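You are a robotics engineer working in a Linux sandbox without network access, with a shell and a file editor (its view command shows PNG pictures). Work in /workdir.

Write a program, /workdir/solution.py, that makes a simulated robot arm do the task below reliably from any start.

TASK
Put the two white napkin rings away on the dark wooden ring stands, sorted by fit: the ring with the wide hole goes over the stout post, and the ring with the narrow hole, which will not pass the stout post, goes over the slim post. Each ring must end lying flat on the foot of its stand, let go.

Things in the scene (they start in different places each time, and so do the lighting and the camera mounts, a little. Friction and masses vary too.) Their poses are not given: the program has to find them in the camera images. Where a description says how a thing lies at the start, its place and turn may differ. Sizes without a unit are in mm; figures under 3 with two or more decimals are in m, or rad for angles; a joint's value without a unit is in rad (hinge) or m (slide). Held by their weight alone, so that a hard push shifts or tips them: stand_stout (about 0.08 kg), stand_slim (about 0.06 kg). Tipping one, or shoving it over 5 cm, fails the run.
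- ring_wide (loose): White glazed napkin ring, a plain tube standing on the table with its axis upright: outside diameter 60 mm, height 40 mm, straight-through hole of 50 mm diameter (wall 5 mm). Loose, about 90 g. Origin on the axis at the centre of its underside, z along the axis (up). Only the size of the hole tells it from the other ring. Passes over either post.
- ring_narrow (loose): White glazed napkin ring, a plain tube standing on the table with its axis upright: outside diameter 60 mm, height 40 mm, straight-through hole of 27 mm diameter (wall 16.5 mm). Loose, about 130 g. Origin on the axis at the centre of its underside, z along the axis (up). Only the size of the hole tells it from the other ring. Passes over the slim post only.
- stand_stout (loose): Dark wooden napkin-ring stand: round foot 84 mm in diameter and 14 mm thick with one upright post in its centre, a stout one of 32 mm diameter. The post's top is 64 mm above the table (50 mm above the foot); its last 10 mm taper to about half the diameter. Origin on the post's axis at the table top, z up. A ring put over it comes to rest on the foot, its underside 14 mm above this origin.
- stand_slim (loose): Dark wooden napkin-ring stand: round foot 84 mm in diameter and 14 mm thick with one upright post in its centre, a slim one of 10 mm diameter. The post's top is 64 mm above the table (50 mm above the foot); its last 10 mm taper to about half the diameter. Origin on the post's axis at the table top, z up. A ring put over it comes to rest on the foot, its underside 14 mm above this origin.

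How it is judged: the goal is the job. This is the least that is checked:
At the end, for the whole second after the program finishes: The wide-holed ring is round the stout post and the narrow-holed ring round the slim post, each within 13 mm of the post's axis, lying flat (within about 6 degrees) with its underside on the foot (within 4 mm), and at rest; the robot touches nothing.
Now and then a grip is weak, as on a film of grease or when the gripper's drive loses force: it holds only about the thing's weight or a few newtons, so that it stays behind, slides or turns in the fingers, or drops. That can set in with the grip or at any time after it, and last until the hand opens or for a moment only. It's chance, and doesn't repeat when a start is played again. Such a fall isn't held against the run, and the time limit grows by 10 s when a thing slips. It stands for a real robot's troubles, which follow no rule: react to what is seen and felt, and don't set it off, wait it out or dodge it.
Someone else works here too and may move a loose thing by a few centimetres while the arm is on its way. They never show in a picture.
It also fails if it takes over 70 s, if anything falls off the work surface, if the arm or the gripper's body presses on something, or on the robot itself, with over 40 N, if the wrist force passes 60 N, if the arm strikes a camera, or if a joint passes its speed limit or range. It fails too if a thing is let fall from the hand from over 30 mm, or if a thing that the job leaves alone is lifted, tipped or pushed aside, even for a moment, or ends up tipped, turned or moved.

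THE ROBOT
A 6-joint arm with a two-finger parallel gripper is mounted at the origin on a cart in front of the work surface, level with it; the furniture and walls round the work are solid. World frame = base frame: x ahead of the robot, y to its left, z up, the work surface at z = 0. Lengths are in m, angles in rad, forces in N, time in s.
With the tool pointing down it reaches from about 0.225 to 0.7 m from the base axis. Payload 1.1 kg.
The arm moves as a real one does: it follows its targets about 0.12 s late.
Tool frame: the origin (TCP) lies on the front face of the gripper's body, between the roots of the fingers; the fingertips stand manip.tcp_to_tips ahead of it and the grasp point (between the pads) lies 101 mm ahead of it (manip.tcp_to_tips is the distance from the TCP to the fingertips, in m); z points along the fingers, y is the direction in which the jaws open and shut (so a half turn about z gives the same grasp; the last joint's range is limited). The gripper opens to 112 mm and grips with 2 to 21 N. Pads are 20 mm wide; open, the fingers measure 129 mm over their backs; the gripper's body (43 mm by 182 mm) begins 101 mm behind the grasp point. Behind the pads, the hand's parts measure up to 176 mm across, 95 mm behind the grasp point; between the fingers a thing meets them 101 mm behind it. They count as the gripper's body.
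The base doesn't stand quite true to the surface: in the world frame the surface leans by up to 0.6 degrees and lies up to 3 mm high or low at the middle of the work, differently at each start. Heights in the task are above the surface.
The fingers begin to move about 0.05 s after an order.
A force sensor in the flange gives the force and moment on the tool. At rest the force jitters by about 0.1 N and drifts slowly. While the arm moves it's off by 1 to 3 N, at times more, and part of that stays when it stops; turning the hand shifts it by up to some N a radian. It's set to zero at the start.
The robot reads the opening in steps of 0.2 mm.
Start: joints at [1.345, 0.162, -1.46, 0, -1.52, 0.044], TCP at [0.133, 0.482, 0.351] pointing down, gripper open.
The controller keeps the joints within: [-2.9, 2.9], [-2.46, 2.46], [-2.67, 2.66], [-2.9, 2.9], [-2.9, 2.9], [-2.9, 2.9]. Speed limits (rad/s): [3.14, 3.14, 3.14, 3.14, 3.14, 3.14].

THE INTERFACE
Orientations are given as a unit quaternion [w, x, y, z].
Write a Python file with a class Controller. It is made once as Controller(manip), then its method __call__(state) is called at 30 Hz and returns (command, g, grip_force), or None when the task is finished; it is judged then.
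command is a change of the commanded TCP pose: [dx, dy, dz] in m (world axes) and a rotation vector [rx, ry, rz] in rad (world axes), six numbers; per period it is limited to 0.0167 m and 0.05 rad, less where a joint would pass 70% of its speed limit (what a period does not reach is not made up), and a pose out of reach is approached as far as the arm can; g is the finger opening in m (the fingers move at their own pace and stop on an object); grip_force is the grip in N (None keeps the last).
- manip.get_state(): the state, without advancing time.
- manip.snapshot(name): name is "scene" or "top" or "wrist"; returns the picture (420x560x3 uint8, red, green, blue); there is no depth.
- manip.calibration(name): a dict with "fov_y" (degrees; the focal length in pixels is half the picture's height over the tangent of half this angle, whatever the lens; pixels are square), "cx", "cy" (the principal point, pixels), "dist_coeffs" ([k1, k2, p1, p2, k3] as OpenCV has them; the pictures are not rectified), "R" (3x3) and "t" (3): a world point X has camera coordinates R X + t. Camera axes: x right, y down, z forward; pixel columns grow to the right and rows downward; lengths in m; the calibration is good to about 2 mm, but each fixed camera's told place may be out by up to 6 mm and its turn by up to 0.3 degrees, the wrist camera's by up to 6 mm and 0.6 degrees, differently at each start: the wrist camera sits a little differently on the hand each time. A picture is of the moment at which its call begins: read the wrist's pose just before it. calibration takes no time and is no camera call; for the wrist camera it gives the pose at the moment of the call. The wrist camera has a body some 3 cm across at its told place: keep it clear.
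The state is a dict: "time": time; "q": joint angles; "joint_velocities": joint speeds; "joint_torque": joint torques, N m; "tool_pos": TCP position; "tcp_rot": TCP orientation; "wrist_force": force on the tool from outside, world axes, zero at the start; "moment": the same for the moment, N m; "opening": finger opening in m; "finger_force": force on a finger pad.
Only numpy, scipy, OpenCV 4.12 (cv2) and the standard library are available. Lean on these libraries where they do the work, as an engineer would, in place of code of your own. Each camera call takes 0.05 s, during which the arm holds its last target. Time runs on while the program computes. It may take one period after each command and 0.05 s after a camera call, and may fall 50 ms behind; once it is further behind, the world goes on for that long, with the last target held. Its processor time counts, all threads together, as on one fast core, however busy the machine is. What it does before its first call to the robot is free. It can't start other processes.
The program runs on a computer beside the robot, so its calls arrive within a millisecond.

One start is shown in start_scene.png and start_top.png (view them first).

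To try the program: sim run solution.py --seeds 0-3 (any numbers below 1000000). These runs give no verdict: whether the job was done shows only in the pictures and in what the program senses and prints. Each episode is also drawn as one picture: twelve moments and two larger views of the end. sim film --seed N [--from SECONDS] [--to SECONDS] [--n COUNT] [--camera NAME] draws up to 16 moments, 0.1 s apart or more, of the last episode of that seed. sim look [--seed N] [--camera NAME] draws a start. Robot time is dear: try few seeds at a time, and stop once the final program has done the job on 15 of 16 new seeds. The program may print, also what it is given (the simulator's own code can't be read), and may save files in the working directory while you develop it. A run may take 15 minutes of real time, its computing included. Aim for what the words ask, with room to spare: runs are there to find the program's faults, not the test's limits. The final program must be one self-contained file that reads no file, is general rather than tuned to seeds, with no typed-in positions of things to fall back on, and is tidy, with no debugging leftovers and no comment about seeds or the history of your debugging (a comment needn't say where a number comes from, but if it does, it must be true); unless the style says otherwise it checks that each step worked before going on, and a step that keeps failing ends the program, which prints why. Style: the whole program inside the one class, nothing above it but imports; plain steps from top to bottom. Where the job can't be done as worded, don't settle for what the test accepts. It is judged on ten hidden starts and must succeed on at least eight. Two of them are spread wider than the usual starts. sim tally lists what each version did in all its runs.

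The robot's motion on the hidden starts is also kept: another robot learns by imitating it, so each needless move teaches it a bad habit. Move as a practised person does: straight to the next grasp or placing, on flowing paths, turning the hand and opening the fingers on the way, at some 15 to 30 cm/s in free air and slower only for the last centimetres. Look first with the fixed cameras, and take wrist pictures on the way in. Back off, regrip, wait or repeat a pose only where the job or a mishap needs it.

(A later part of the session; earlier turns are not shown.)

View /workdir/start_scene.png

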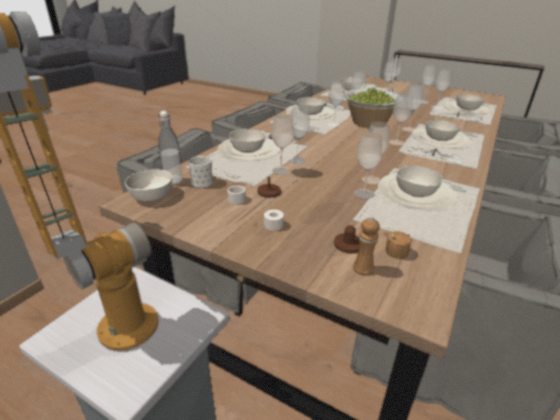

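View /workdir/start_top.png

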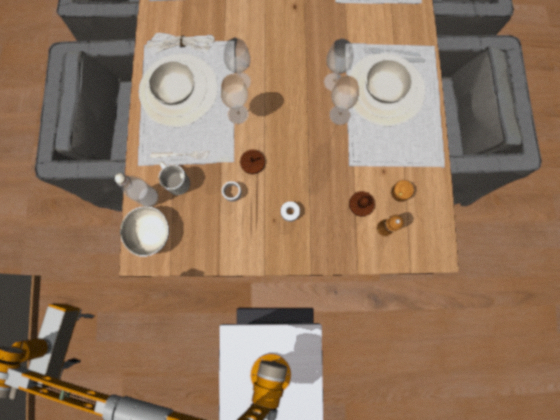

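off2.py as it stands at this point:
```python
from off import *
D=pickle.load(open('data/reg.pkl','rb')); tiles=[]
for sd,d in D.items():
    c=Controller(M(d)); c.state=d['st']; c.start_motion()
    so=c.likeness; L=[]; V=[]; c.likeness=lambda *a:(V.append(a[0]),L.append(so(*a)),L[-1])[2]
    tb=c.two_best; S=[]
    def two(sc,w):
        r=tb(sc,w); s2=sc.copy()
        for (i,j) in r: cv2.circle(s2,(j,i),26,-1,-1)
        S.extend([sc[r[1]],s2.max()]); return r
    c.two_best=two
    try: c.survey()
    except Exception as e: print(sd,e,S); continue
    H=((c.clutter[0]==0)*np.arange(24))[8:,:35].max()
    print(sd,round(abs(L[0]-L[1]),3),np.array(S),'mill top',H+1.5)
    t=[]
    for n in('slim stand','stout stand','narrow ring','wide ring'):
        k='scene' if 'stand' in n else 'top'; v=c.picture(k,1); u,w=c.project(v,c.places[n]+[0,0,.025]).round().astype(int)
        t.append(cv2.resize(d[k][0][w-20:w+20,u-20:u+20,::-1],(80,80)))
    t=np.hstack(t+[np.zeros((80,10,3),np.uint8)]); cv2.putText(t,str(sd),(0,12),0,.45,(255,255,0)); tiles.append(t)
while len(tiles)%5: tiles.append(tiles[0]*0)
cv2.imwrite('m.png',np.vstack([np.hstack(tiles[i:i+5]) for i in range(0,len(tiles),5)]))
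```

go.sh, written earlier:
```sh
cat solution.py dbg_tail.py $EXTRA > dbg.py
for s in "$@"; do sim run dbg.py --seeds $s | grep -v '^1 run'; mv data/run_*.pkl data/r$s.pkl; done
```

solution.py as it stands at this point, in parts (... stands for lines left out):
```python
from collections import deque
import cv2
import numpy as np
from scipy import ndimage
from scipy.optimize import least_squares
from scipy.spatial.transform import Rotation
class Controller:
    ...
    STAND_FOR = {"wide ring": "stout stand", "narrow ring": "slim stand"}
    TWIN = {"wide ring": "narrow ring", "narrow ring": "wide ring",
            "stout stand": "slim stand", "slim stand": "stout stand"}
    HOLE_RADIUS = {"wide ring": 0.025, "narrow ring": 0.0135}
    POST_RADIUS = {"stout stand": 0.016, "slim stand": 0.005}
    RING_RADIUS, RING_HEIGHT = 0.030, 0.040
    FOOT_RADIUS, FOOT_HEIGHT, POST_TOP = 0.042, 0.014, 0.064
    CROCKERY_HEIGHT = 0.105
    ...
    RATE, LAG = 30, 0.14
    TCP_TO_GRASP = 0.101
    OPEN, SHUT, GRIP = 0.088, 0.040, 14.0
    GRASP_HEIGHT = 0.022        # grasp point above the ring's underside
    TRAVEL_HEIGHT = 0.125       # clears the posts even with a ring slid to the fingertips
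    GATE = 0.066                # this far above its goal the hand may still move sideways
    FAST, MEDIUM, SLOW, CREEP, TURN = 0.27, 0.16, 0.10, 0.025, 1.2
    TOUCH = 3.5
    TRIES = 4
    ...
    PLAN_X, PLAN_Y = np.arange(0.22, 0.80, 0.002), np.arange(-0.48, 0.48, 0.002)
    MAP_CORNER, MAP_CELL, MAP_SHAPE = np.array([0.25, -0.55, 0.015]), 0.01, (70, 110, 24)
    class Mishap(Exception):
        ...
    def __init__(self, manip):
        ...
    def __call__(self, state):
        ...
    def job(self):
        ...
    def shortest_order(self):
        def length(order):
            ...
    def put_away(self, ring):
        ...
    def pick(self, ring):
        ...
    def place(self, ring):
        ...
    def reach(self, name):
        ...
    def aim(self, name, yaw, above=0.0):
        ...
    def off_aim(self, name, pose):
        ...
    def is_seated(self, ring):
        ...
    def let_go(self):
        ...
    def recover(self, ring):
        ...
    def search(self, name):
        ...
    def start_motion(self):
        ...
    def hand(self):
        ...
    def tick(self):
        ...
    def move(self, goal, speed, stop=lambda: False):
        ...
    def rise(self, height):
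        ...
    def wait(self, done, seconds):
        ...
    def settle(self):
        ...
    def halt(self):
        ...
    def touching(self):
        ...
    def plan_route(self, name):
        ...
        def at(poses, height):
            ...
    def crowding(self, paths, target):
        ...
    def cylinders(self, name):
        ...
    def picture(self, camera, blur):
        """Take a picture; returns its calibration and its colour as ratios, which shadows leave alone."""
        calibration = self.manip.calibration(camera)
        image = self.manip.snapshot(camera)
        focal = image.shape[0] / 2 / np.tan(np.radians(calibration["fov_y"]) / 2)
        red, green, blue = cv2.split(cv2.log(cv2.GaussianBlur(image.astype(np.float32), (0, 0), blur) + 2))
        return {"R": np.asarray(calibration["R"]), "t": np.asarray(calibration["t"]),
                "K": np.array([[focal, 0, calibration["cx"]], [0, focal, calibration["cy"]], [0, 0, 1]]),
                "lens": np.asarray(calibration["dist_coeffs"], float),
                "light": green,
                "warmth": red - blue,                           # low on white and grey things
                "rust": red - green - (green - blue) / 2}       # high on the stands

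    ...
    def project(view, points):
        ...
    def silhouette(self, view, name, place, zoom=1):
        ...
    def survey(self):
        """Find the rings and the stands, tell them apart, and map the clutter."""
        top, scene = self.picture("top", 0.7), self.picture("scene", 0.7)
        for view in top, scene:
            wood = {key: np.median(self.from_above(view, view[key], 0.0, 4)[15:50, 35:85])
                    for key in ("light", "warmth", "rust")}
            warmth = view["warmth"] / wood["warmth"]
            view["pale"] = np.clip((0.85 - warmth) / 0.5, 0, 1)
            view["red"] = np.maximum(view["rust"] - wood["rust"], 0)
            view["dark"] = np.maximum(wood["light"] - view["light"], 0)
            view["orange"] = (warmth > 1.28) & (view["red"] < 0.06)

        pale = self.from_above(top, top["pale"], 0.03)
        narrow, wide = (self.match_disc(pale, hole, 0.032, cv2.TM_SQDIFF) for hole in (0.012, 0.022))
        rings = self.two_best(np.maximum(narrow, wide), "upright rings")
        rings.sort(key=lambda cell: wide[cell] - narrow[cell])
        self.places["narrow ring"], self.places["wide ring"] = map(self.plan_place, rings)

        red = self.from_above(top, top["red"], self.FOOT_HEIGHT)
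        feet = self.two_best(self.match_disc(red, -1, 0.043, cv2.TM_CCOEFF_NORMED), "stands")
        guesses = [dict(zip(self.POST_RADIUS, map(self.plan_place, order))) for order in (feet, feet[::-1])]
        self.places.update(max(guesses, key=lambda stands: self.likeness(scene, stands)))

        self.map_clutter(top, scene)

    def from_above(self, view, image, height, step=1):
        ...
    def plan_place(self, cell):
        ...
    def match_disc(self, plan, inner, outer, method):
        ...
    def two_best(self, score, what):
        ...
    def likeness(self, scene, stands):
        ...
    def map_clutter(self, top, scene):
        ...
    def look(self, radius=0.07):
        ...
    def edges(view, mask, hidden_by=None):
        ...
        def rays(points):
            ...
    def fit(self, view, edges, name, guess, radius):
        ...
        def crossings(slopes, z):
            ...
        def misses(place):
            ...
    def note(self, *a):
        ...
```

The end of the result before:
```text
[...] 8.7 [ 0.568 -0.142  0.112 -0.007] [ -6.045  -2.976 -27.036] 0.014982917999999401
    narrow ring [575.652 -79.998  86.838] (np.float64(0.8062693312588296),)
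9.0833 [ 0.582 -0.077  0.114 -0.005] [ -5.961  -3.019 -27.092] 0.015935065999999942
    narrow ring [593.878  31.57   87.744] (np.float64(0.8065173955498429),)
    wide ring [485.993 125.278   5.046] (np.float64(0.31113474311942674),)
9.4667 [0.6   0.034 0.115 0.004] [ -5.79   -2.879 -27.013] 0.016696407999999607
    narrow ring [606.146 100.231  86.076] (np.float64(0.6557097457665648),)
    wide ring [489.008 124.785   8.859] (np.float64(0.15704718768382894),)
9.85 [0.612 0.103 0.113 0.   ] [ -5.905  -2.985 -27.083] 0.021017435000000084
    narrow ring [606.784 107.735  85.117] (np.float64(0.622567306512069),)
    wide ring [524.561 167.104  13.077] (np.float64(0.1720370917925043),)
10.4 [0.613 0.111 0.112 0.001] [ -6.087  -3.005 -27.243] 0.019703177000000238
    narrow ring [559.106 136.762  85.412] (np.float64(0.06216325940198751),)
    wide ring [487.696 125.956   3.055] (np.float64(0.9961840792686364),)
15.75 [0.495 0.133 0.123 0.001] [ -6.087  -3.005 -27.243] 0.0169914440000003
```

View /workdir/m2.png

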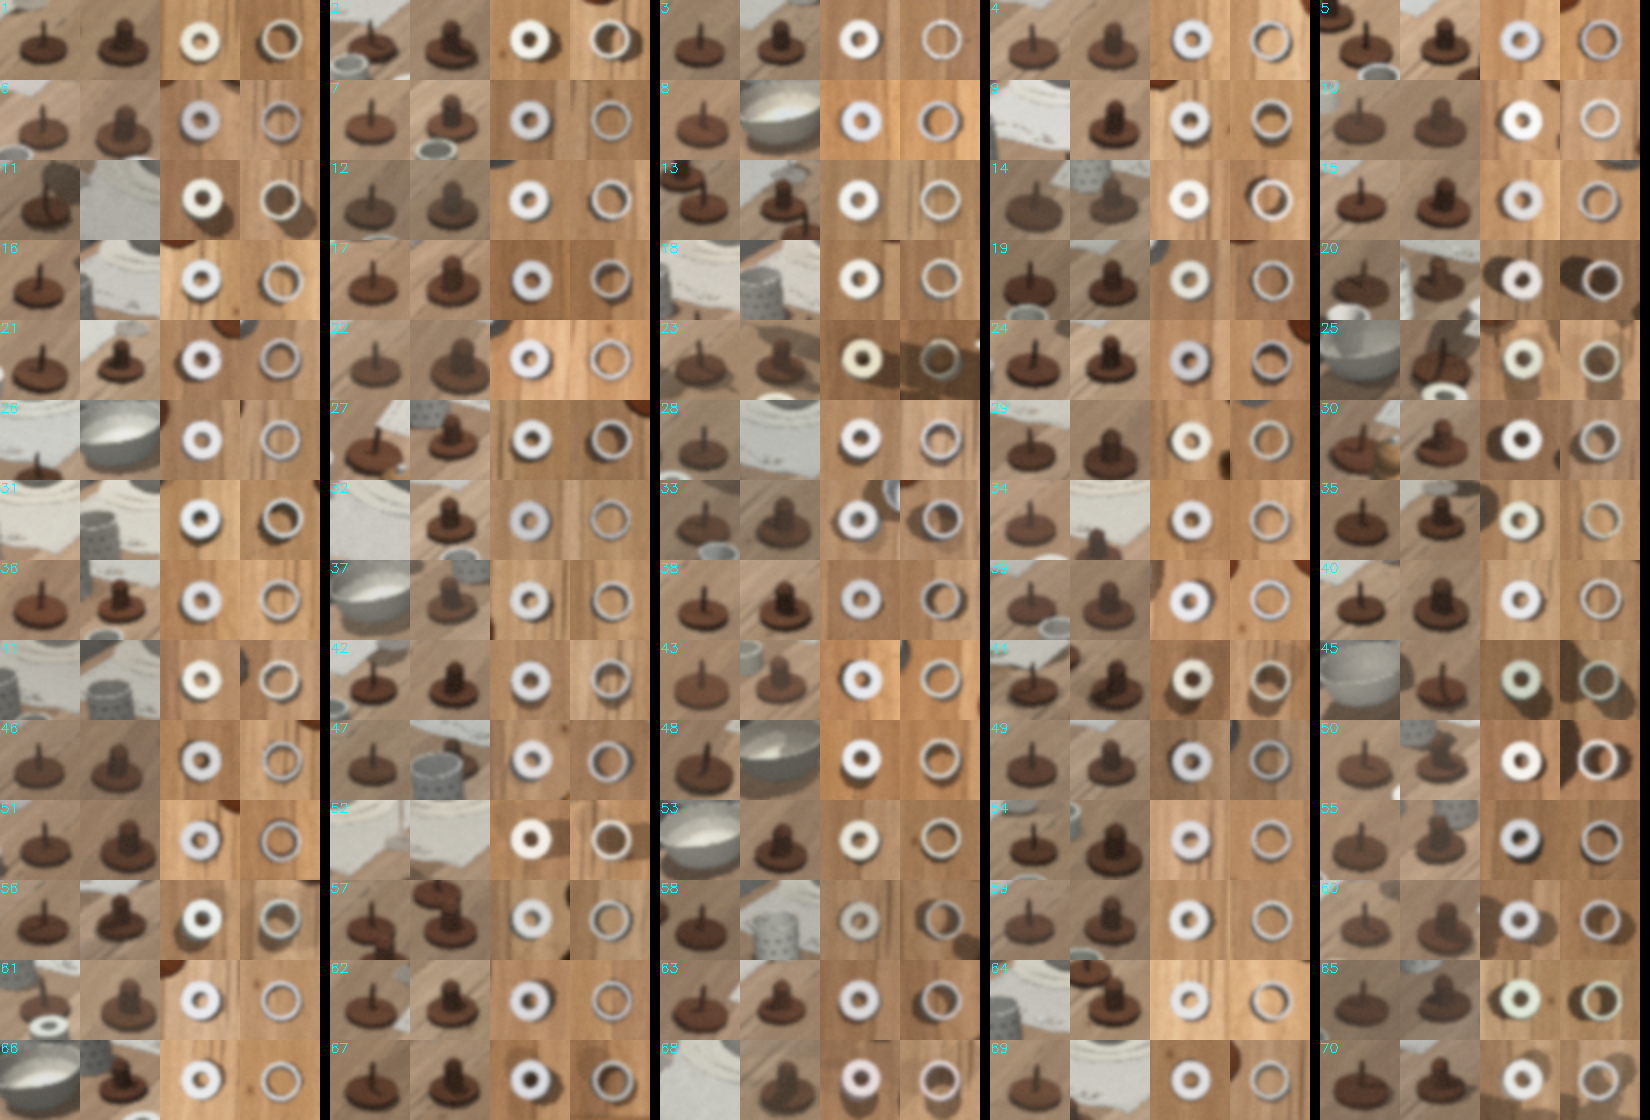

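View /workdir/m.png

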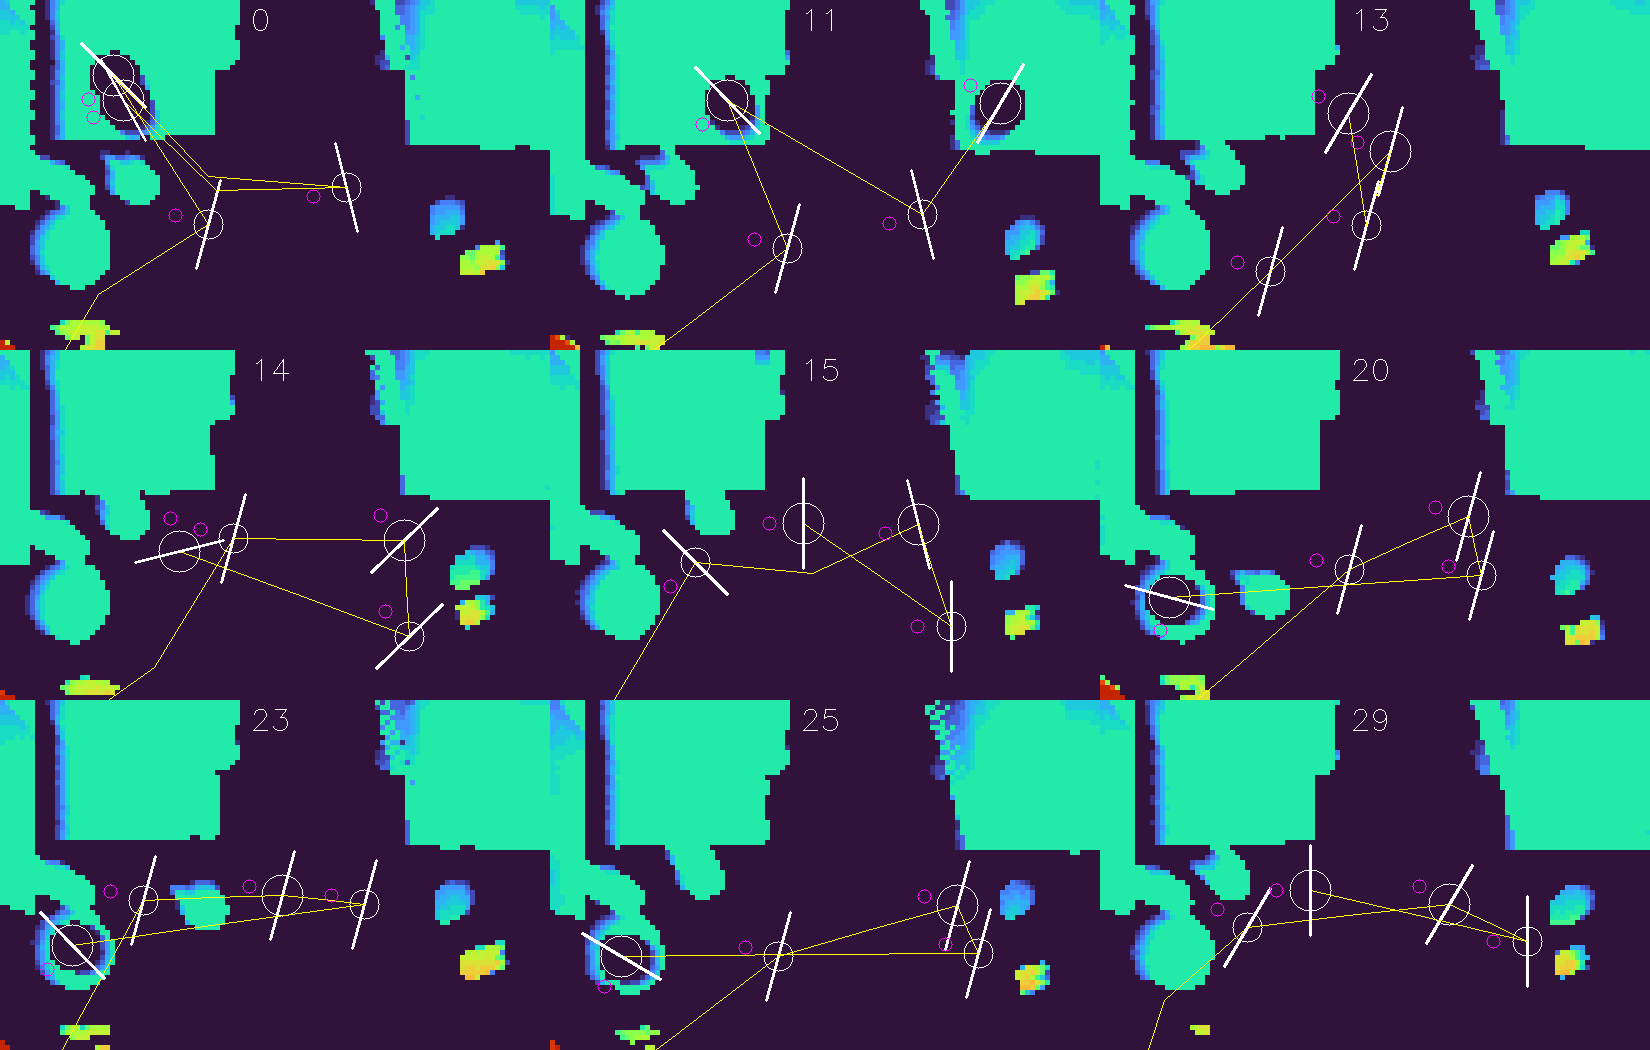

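```bash
cd /workdir; python3 - <<'E'
s=open('solution.py').read()
s=s.replace('''        feet = self.two_best(self.match_disc(red, -1, 0.043, cv2.TM_CCOEFF_NORMED), "stands")
''','''        strength = np.minimum(cv2.blur(red, (25, 25)) / 0.06, 1)
        feet = self.two_best(strength * self.match_disc(red, -1, 0.043, cv2.TM_CCOEFF_NORMED), "stands")
''')
s=s.replace('''                "rust": red - green - (green - blue) / 2} ''','''                "yellow": green - blue,
                "rust": red - green - (green - blue) / 2} ''')
s=s.replace('''("light", "warmth", "rust")}
            warmth = view["warmth"] / wood["warmth"]
''','''("light", "warmth", "yellow", "rust")}
            warmth, yellow = view["warmth"] / wood["warmth"], view["yellow"] / wood["yellow"]
''').replace('(warmth > 1.28) & (view["red"] < 0.06)','(yellow > 1.3) & (yellow > warmth)')
open('solution.py','w').write(s)
E
python3 off2.py | paste - - ; cp m.png m2.png; python3 off.py | grep  'stand \[.*cov\|    s' | cut -c1-110
```

View /workdir/m2.png

```text
1 0.222 [0.873 0.207 0.938 0.421] mill top 15.5	2 0.206 [0.722 0.191 0.957 0.392] mill top 16.5
3 0.211 [0.915 0.192 0.956 0.426] mill top 16.5	4 0.188 [0.781 0.266 0.958 0.542] mill top 15.5
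5 0.359 [0.904 0.287 0.948 0.457] mill top 16.5	6 0.194 [0.92  0.213 0.951 0.417] mill top 17.5
7 0.186 [0.905 0.212 0.952 0.45 ] mill top 17.5	8 0.172 [0.827 0.575 0.96  0.482] mill top 16.5
9 0.198 [0.837 0.215 0.958 0.461] mill top 16.5	10 0.224 [0.733 0.202 0.947 0.378] mill top 16.5
11 0.121 [0.768 0.218 0.954 0.348] mill top 16.5	12 0.115 [0.807 0.21  0.944 0.447] mill top 15.5
13 0.21 [0.861 0.269 0.965 0.377] mill top 16.5	14 0.17 [0.764 0.207 0.951 0.408] mill top 16.5
15 0.229 [0.85  0.256 0.962 0.45 ] mill top 17.5	16 0.107 [0.865 0.229 0.954 0.454] mill top 16.5
17 0.2 [0.76  0.261 0.954 0.213] mill top 16.5	18 0.173 [0.725 0.171 0.948 0.354] mill top 15.5
19 0.182 [0.878 0.198 0.952 0.385] mill top 16.5	20 0.161 [0.773 0.188 0.924 0.467] mill top 17.5
21 0.147 [0.807 0.178 0.94  0.479] mill top 17.5	22 0.196 [0.87  0.23  0.955 0.457] mill top 16.5
23 0.222 [0.789 0.169 0.939 0.355] mill top 17.5	24 0.164 [0.875 0.332 0.942 0.505] mill top 16.5
25 0.061 [0.817 0.192 0.943 0.304] mill top 18.5	26 0.228 [0.74  0.212 0.936 0.356] mill top 16.5
27 0.208 [0.79  0.183 0.956 0.473] mill top 16.5	28 0.183 [0.718 0.234 0.959 0.517] mill top 17.5
29 0.161 [0.819 0.21  0.938 0.362] mill top 14.5	30 0.14 [0.721 0.163 0.964 0.367] mill top 16.5
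31 0.166 [0.782 0.181 0.942 0.351] mill top 16.5	32 0.158 [0.924 0.265 0.953 0.438] mill top 17.5
33 0.203 [0.764 0.263 0.962 0.45 ] mill top 17.5	34 0.106 [0.894 0.242 0.942 0.454] mill top 16.5
35 0.197 [0.886 0.167 0.943 0.237] mill top 17.5	36 0.131 [0.813 0.295 0.958 0.42 ] mill top 17.5
37 0.199 [0.838 0.229 0.952 0.467] mill top 15.5	38 0.178 [0.843 0.208 0.962 0.434] mill top 15.5
39 0.193 [0.863 0.242 0.948 0.444] mill top 16.5	40 0.207 [0.871 0.213 0.958 0.401] mill top 16.5
41 0.143 [0.716 0.358 0.941 0.381] mill top 16.5	42 0.195 [0.784 0.193 0.948 0.433] mill top 16.5
43 0.179 [0.826 0.467 0.959 0.402] mill top 16.5	44 0.227 [0.9   0.185 0.96  0.36 ] mill top 16.5
45 0.199 [0.703 0.21  0.952 0.344] mill top 16.5	46 0.216 [0.853 0.213 0.952 0.439] mill top 15.5
47 0.311 [0.747 0.173 0.936 0.444] mill top 15.5	48 0.135 [0.883 0.195 0.952 0.498] mill top 15.5
49 0.153 [0.714 0.204 0.947 0.384] mill top 15.5	50 0.241 [0.701 0.287 0.95  0.339] mill top 17.5
51 0.203 [0.88  0.199 0.953 0.437] mill top 16.5	52 0.22 [0.83  0.183 0.961 0.354] mill top 16.5
53 0.192 [0.912 0.188 0.949 0.355] mill top 14.5	54 0.207 [0.863 0.195 0.959 0.416] mill top 15.5
55 0.183 [0.771 0.179 0.93  0.487] mill top 15.5	56 0.188 [0.721 0.238 0.954 0.4  ] mill top 16.5
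57 0.174 [0.732 0.201 0.961 0.49 ] mill top 16.5	58 0.187 [0.913 0.237 0.948 0.441] mill top 17.5
59 0.198 [0.899 0.231 0.96  0.456] mill top 17.5	60 0.212 [0.759 0.206 0.957 0.432] mill top 16.5
61 0.143 [0.854 0.284 0.956 0.466] mill top 16.5	62 0.146 [0.887 0.234 0.96  0.445] mill top 16.5
63 0.162 [0.793 0.172 0.961 0.401] mill top 15.5	64 0.221 [0.862 0.297 0.959 0.463] mill top 18.5
65 0.194 [0.887 0.18  0.952 0.377] mill top 16.5	66 0.159 [0.887 0.279 0.943 0.433] mill top 16.5
67 0.176 [0.78  0.262 0.952 0.32 ] mill top 18.5	68 0.191 [0.74  0.172 0.959 0.315] mill top 15.5
69 0.135 [0.774 0.252 0.952 0.37 ] mill top 17.5	70 0.181 [0.71  0.279 0.954 0.424] mill top 18.5
    slim stand [699.579 -44.698  -0.457] (np.float64(0.499838654683306),)
    stout stand [604.351 106.28   -1.618] (np.float64(0.8486743252511764),)
    slim stand [700.518 -47.548  -4.996] (np.float64(0.6564566154963388),)
    stout stand [604.603 104.286  -2.283] (np.float64(0.598119891563967),)
    stout stand [604.478 104.245  -2.381] (np.float64(0.5823278731106296),)
    stout stand [607.433 105.083  -1.916] (np.float64(0.553748619661534),)
```

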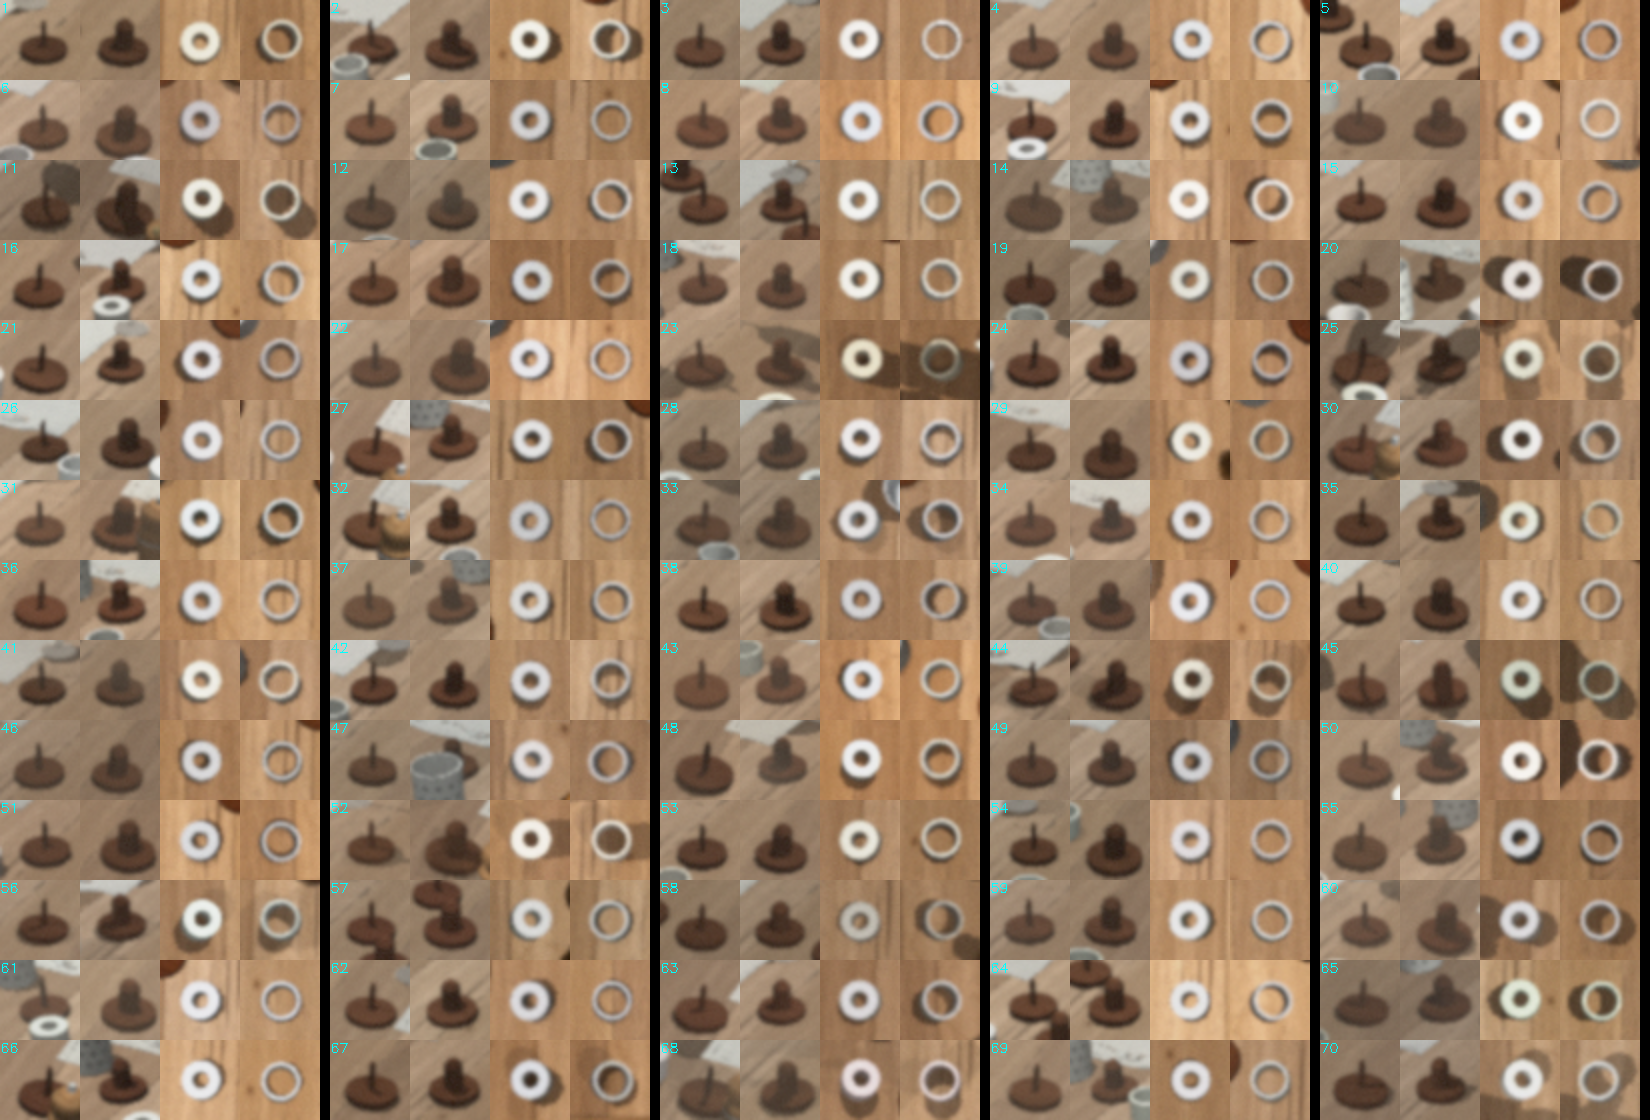

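```bash
cd /workdir; cat > show.py <<'E'
import pickle,sys,numpy as np
for s in sys.argv[1:]:
    log,pics,txt=pickle.load(open(f'data/r{s}.pkl','rb')); print('==',s); print('\n'.join(txt))
E
bash go.sh 0 23 25; python3 show.py 0 23
```

```text
seed 0: ran (15.67 s, 0.57 s of it while the program computed)
  peaks (forces smoothed over 0.04 s; joint_speed as a share of its limit): {'wrist_N': 3.18, 'joint_speed': 0.25}
  printed:
    7.2 s: the wide ring is not seen lying on its stand.
    13.8 s: the narrow ring is not seen lying on its stand.
    Both rings lie on their stands.
seed 0 drawn, picture: /workdir/pics/film_11_0.png
seed 23: ran (16.67 s, 0.19 s of it while the program computed)
  peaks (forces smoothed over 0.04 s; joint_speed as a share of its limit): {'wrist_N': 5.05, 'joint_speed': 0.28}; upsets: ['ring_wide was moved 27 mm at 1.5 s']
  printed:
    8.7 s: the wide ring is not seen lying on its stand.
    14.8 s: the narrow ring is not seen lying on its stand.
    Both rings lie on their stands.
seed 23 drawn, picture: /workdir/pics/film_12_23.png
seed 25: ran (20.87 s, 0.24 s of it while the program computed)
  peaks (forces smoothed over 0.04 s; joint_speed as a share of its limit): {'wrist_N': 4.13, 'joint_speed': 0.24}
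  printed:
    7.2 s: the wide ring is not seen lying on its stand.
    12.0 s: the wide ring is not seen lying on its stand.
    18.9 s: the narrow ring is not seen lying on its stand.
    Both rings lie on their stands.
seed 25 drawn, picture: /workdir/pics/film_13_25.png
== 0
0.00 route wide ring [[0.132, 0.48, 0.247, 1.301], [0.314, 0.304, 0.186, 1.301], [0.496, 0.128, 0.125, 1.301]] cpu 15
2.58    wide ring [4.930e+02 1.235e+02 2.000e-01] cov 0.73 ()
2.58 look 2 hand [ 434.5  186.4  144.4 1304.3] in_hand None cpu 29
3.00    wide ring [492.1 124.3   2.8] cov 1.02 ()
3.00    stout stand [614.4 101.3  -4.7] cov 0.63 ()
3.00 look 3 hand [ 491.5  130.1  118.7 1294.6] in_hand None cpu 37
3.35    wide ring [492.3 124.3   2.8] cov 1.03 ()
3.35    stout stand [614.7 101.3  -3.8] cov 0.58 ()
3.35 look 4 hand [ 494.1  125.9   92.4 1302.4] in_hand None cpu 29
4.40 route stout stand [[0.492, 0.124, 0.125, 1.301], [0.553, 0.113, 0.125, 1.17], [0.615, 0.101, 0.125, 1.039]] cpu 7
5.23    wide ring [536.3 118.6 102.4] cov 0.76 ()
5.23    stout stand [612.4 101.3  -4.7] cov 0.75 ()
5.23 look 5 hand [ 533.3  118.5  124.4 1222.2] in_hand [  1.1  -2.9 -22. ] cpu 32
5.55    wide ring [601.9 103.7 100.9] cov 0.76 ()
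5.55    stout stand [609.4 101.8  -2.7] cov 0.75 ()
5.55 look 6 hand [ 598.8  104.1  122.9 1075.8] in_hand [  1.2  -2.9 -22. ] cpu 26
5.90    wide ring [616.2 100.6  81.3] cov 0.75 ()
5.90    stout stand [608.8 101.8  -1.5] cov 0.73 ()
5.90 look 7 hand [ 613.1  101.1  103.3 1036.6] in_hand [  1.1  -2.9 -22. ] cpu 21
6.78 halt [ 606.1  101.2   38.1 1039.8] F 3.6
7.25    wide ring [608.2 118.5  91.9] cov 0.16 ()
7.25    stout stand [6.096e+02 1.019e+02 6.000e-01] cov 0.54 ()
7.25 look 8 hand [ 601.6   99.7   46.1 1039.3] in_hand None cpu 50
7.73    wide ring [609.2 100.8  15.6] cov 0.45 ()
7.73    stout stand [608.9 101.8  -1.3] cov 0.57 ()
7.73    slim stand [704.  -49.1   2.7] cov 0.16 ()
7.73 look 9 hand [ 608.   101.4  122.4 1038.2] in_hand None cpu 44
7.73 route narrow ring [[0.606, 0.101, 0.125, 1.039], [0.588, -0.023, 0.125, 1.039], [0.57, -0.148, 0.125, 1.039]] cpu 11
8.75    narrow ring [ 5.674e+02 -1.528e+02 -2.000e-01] cov 0.94 ()
8.75    slim stand [704.4 -47.6  -4.5] cov 0.96 ()
8.75 look 10 hand [ 581.4  -63.3  125.1 1040.1] in_hand None cpu 40
9.17    narrow ring [ 566.9 -151.4    0.6] cov 1.03 ()
9.17 look 11 hand [ 569.2 -146.   119.9 1028.1] in_hand None cpu 25
9.52    narrow ring [ 5.671e+02 -1.515e+02  5.000e-01] cov 1.04 ()
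9.52 look 12 hand [ 567.3 -150.2   89.7 1040.2] in_hand None cpu 26
10.60 route slim stand [[0.567, -0.151, 0.125, 1.039], [0.636, -0.1, 0.125, 1.039], [0.704, -0.048, 0.125, 1.039]] cpu 10
11.63    narrow ring [ 642.1 -101.2  105.1] cov 0.75 ()
11.63    slim stand [702.2 -47.1  -2.2] cov 0.89 ()
11.63 look 13 hand [ 639.  -100.3  125.9 1033.1] in_hand [  0.8  -3.2 -20.8] cpu 41
11.95    narrow ring [695.  -62.8 102.5] cov 0.77 ()
11.95    slim stand [701.8 -48.2  -2.2] cov 0.61 ()
11.95 look 14 hand [ 691.8  -61.9  123.3 1033.5] in_hand [  0.8  -3.1 -20.8] cpu 25
12.30    narrow ring [706.4 -47.7  82.5] cov 0.77 ()
12.30    slim stand [701.9 -48.8  -0.8] cov 0.50 ()
12.30 look 15 hand [ 703.3  -46.8  103.4 1039.5] in_hand [  0.8  -3.1 -20.9] cpu 42
13.28 halt [ 699.6  -48.3   35.5 1042. ] F 3.6
13.78    narrow ring [701.2 -29.4  93.9] cov 0.16 ()
13.78    slim stand [ 7.025e+02 -4.860e+01  1.000e-01] cov 0.54 ()
13.78 look 16 hand [ 694.2  -48.1   42.4 1039.5] in_hand None cpu 37
14.27    narrow ring [702.4 -48.9  16.9] cov 0.47 ()
14.27    wide ring [606.4 101.8  17. ] cov 0.42 ()
14.27    stout stand [605.5 104.2   1.3] cov 0.43 ()
14.27    slim stand [701.7 -48.7  -1.8] cov 0.57 ()
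14.27 look 17 hand [ 701.5  -48.4  122.3 1039.1] in_hand None cpu 56
== 23
0.00 route wide ring [[0.133, 0.481, 0.25, 1.299], [0.339, 0.369, 0.187, 1.299], [0.544, 0.258, 0.125, 1.299]] cpu 8
2.12    wide ring [567.1 274.2  -1.3] cov 1.01 ()
2.12 look 2 hand [ 471.5  295.2  146.6 1300.3] in_hand None cpu 29
2.12 route wide ring [[0.544, 0.258, 0.125, 1.299], [0.556, 0.266, 0.125, 1.299], [0.567, 0.274, 0.125, 1.299]] cpu 16
2.34    wide ring [565.9 274.9  -0.7] cov 1.02 ()
2.34 look 3 hand [ 508.9  277.7  134.6 1301.4] in_hand None cpu 23
2.76    wide ring [5.645e+02 2.752e+02 2.000e-01] cov 1.02 ()
2.76 look 4 hand [ 564.6  271.2  116.8 1297.9] in_hand None cpu 30
3.08    wide ring [564.3 275.3   0.7] cov 1.04 ()
3.08 look 5 hand [ 568.2  276.4   93.3 1300.1] in_hand None cpu 30
4.16 route stout stand [[0.564, 0.275, 0.155, 1.299], [0.622, 0.074, 0.155, 1.299], [0.68, -0.128, 0.155, 1.299]] cpu 13
6.19    wide ring [658.4 -45.4 136.2] cov 0.75 ()
6.19    stout stand [ 682.5 -125.    13.9] cov 0.22 ()
6.19    slim stand [553.4 -19.1   1. ] cov 0.89 ()
6.19 look 6 hand [ 656.   -46.   155.1 1301.4] in_hand [  1.2  -2.2 -18.9] cpu 38
6.81    wide ring [ 683.7 -127.5  112.6] cov 0.74 ()
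6.81    stout stand [ 681.6 -126.3    4.2] cov 0.74 ()
6.81 look 7 hand [ 681.2 -128.3  131.3 1298.7] in_hand [  1.4  -2.1 -18.6] cpu 31
7.16    wide ring [ 679.9 -126.8   83.7] cov 0.76 ()
7.16    stout stand [ 681.6 -126.1    4.5] cov 0.77 ()
7.16 look 8 hand [ 677.5 -127.7  102.3 1300.4] in_hand [  1.5  -2.1 -18.6] cpu 30
8.24 halt [ 679.8 -126.9   37.7 1300.4] F 4.0
8.74    wide ring [ 687.1 -117.2   64.6] cov 0.20 ()
8.74    stout stand [ 681.6 -125.8    4.8] cov 0.55 ()
8.74 look 9 hand [ 675.2 -126.3   44.  1301.2] in_hand None cpu 33
9.22    narrow ring [ 533.1 -186.3    2.2] cov 0.43 ()
9.22    wide ring [ 682.5 -126.3   21.1] cov 0.46 ()
9.22    stout stand [ 681.5 -126.3    3.9] cov 0.60 ()
9.22    slim stand [552.2 -17.2   1.7] cov 0.61 ()
9.22 look 10 hand [ 681.5 -127.3  122.4 1301.2] in_hand None cpu 56
9.22 route narrow ring [[0.68, -0.127, 0.125, 1.299], [0.606, -0.157, 0.125, 1.299], [0.533, -0.186, 0.125, 1.299]] cpu 12
9.91    narrow ring [ 534.8 -185.4    2.5] cov 0.76 ()
9.91    wide ring [ 684.  -126.2   16.2] cov 1.07 ()
9.91    stout stand [ 682.5 -126.     4. ] cov 0.61 ()
9.91    slim stand [552.9 -16.4  -2.1] cov 0.52 ()
9.91 look 11 hand [ 612.4 -153.4  126.2 1307.3] in_hand None cpu 33
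10.29    narrow ring [ 536.5 -184.4    2.8] cov 1.03 ()
10.29 look 12 hand [ 540.9 -184.8  120.7 1305.2] in_hand None cpu 26
10.61    narrow ring [ 536.4 -184.2    3. ] cov 1.05 ()
10.61 look 13 hand [ 535.4 -187.    97.3 1300.3] in_hand None cpu 33
11.69 route slim stand [[0.536, -0.184, 0.125, 1.299], [0.545, -0.1, 0.125, 1.299], [0.553, -0.016, 0.125, 1.299]] cpu 8
12.66    narrow ring [ 548.4 -107.4  107. ] cov 0.78 ()
12.66    wide ring [ 685.  -126.8   18.9] cov 0.56 ()
12.66    stout stand [ 683.8 -126.5    6.1] cov 0.53 ()
12.66    slim stand [555.2 -17.8   2. ] cov 0.75 ()
12.66 look 14 hand [ 546.3 -107.   126.  1300.2] in_hand [  0.1  -2.1 -19. ] cpu 40
12.94    narrow ring [553.1 -44.3 105.4] cov 0.78 ()
12.94    slim stand [555.4 -18.2   3.1] cov 0.67 ()
12.94 look 15 hand [ 551.1  -43.9  124.5 1304.9] in_hand [  0.2  -2.1 -19. ] cpu 29
13.26    narrow ring [555.  -18.3  88.3] cov 0.76 ()
13.26    slim stand [555.4 -18.7   3.5] cov 0.61 ()
13.26 look 16 hand [ 552.9  -17.7  107.5 1304.6] in_hand [  0.   -2.2 -19.2] cpu 33
14.34 halt [ 553.4  -17.1   36.5 1301. ] F 4.7
14.81    narrow ring [572.6  11.1  86. ] cov 0.14 ()
14.81    slim stand [555.3 -18.3   4. ] cov 0.56 ()
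14.81 look 17 hand [ 547.7  -17.    44.5 1301.9] in_hand None cpu 33
15.32    narrow ring [555.8 -17.8  19.2] cov 0.45 ()
15.32    wide ring [ 685.  -128.6   19.4] cov 0.18 ()
15.32    stout stand [ 683.4 -127.5    6.9] cov 0.19 ()
15.32    slim stand [555.3 -18.9   3.5] cov 0.61 ()
15.32 look 18 hand [ 554.9  -17.1  122.4 1301.6] in_hand None cpu 48
```

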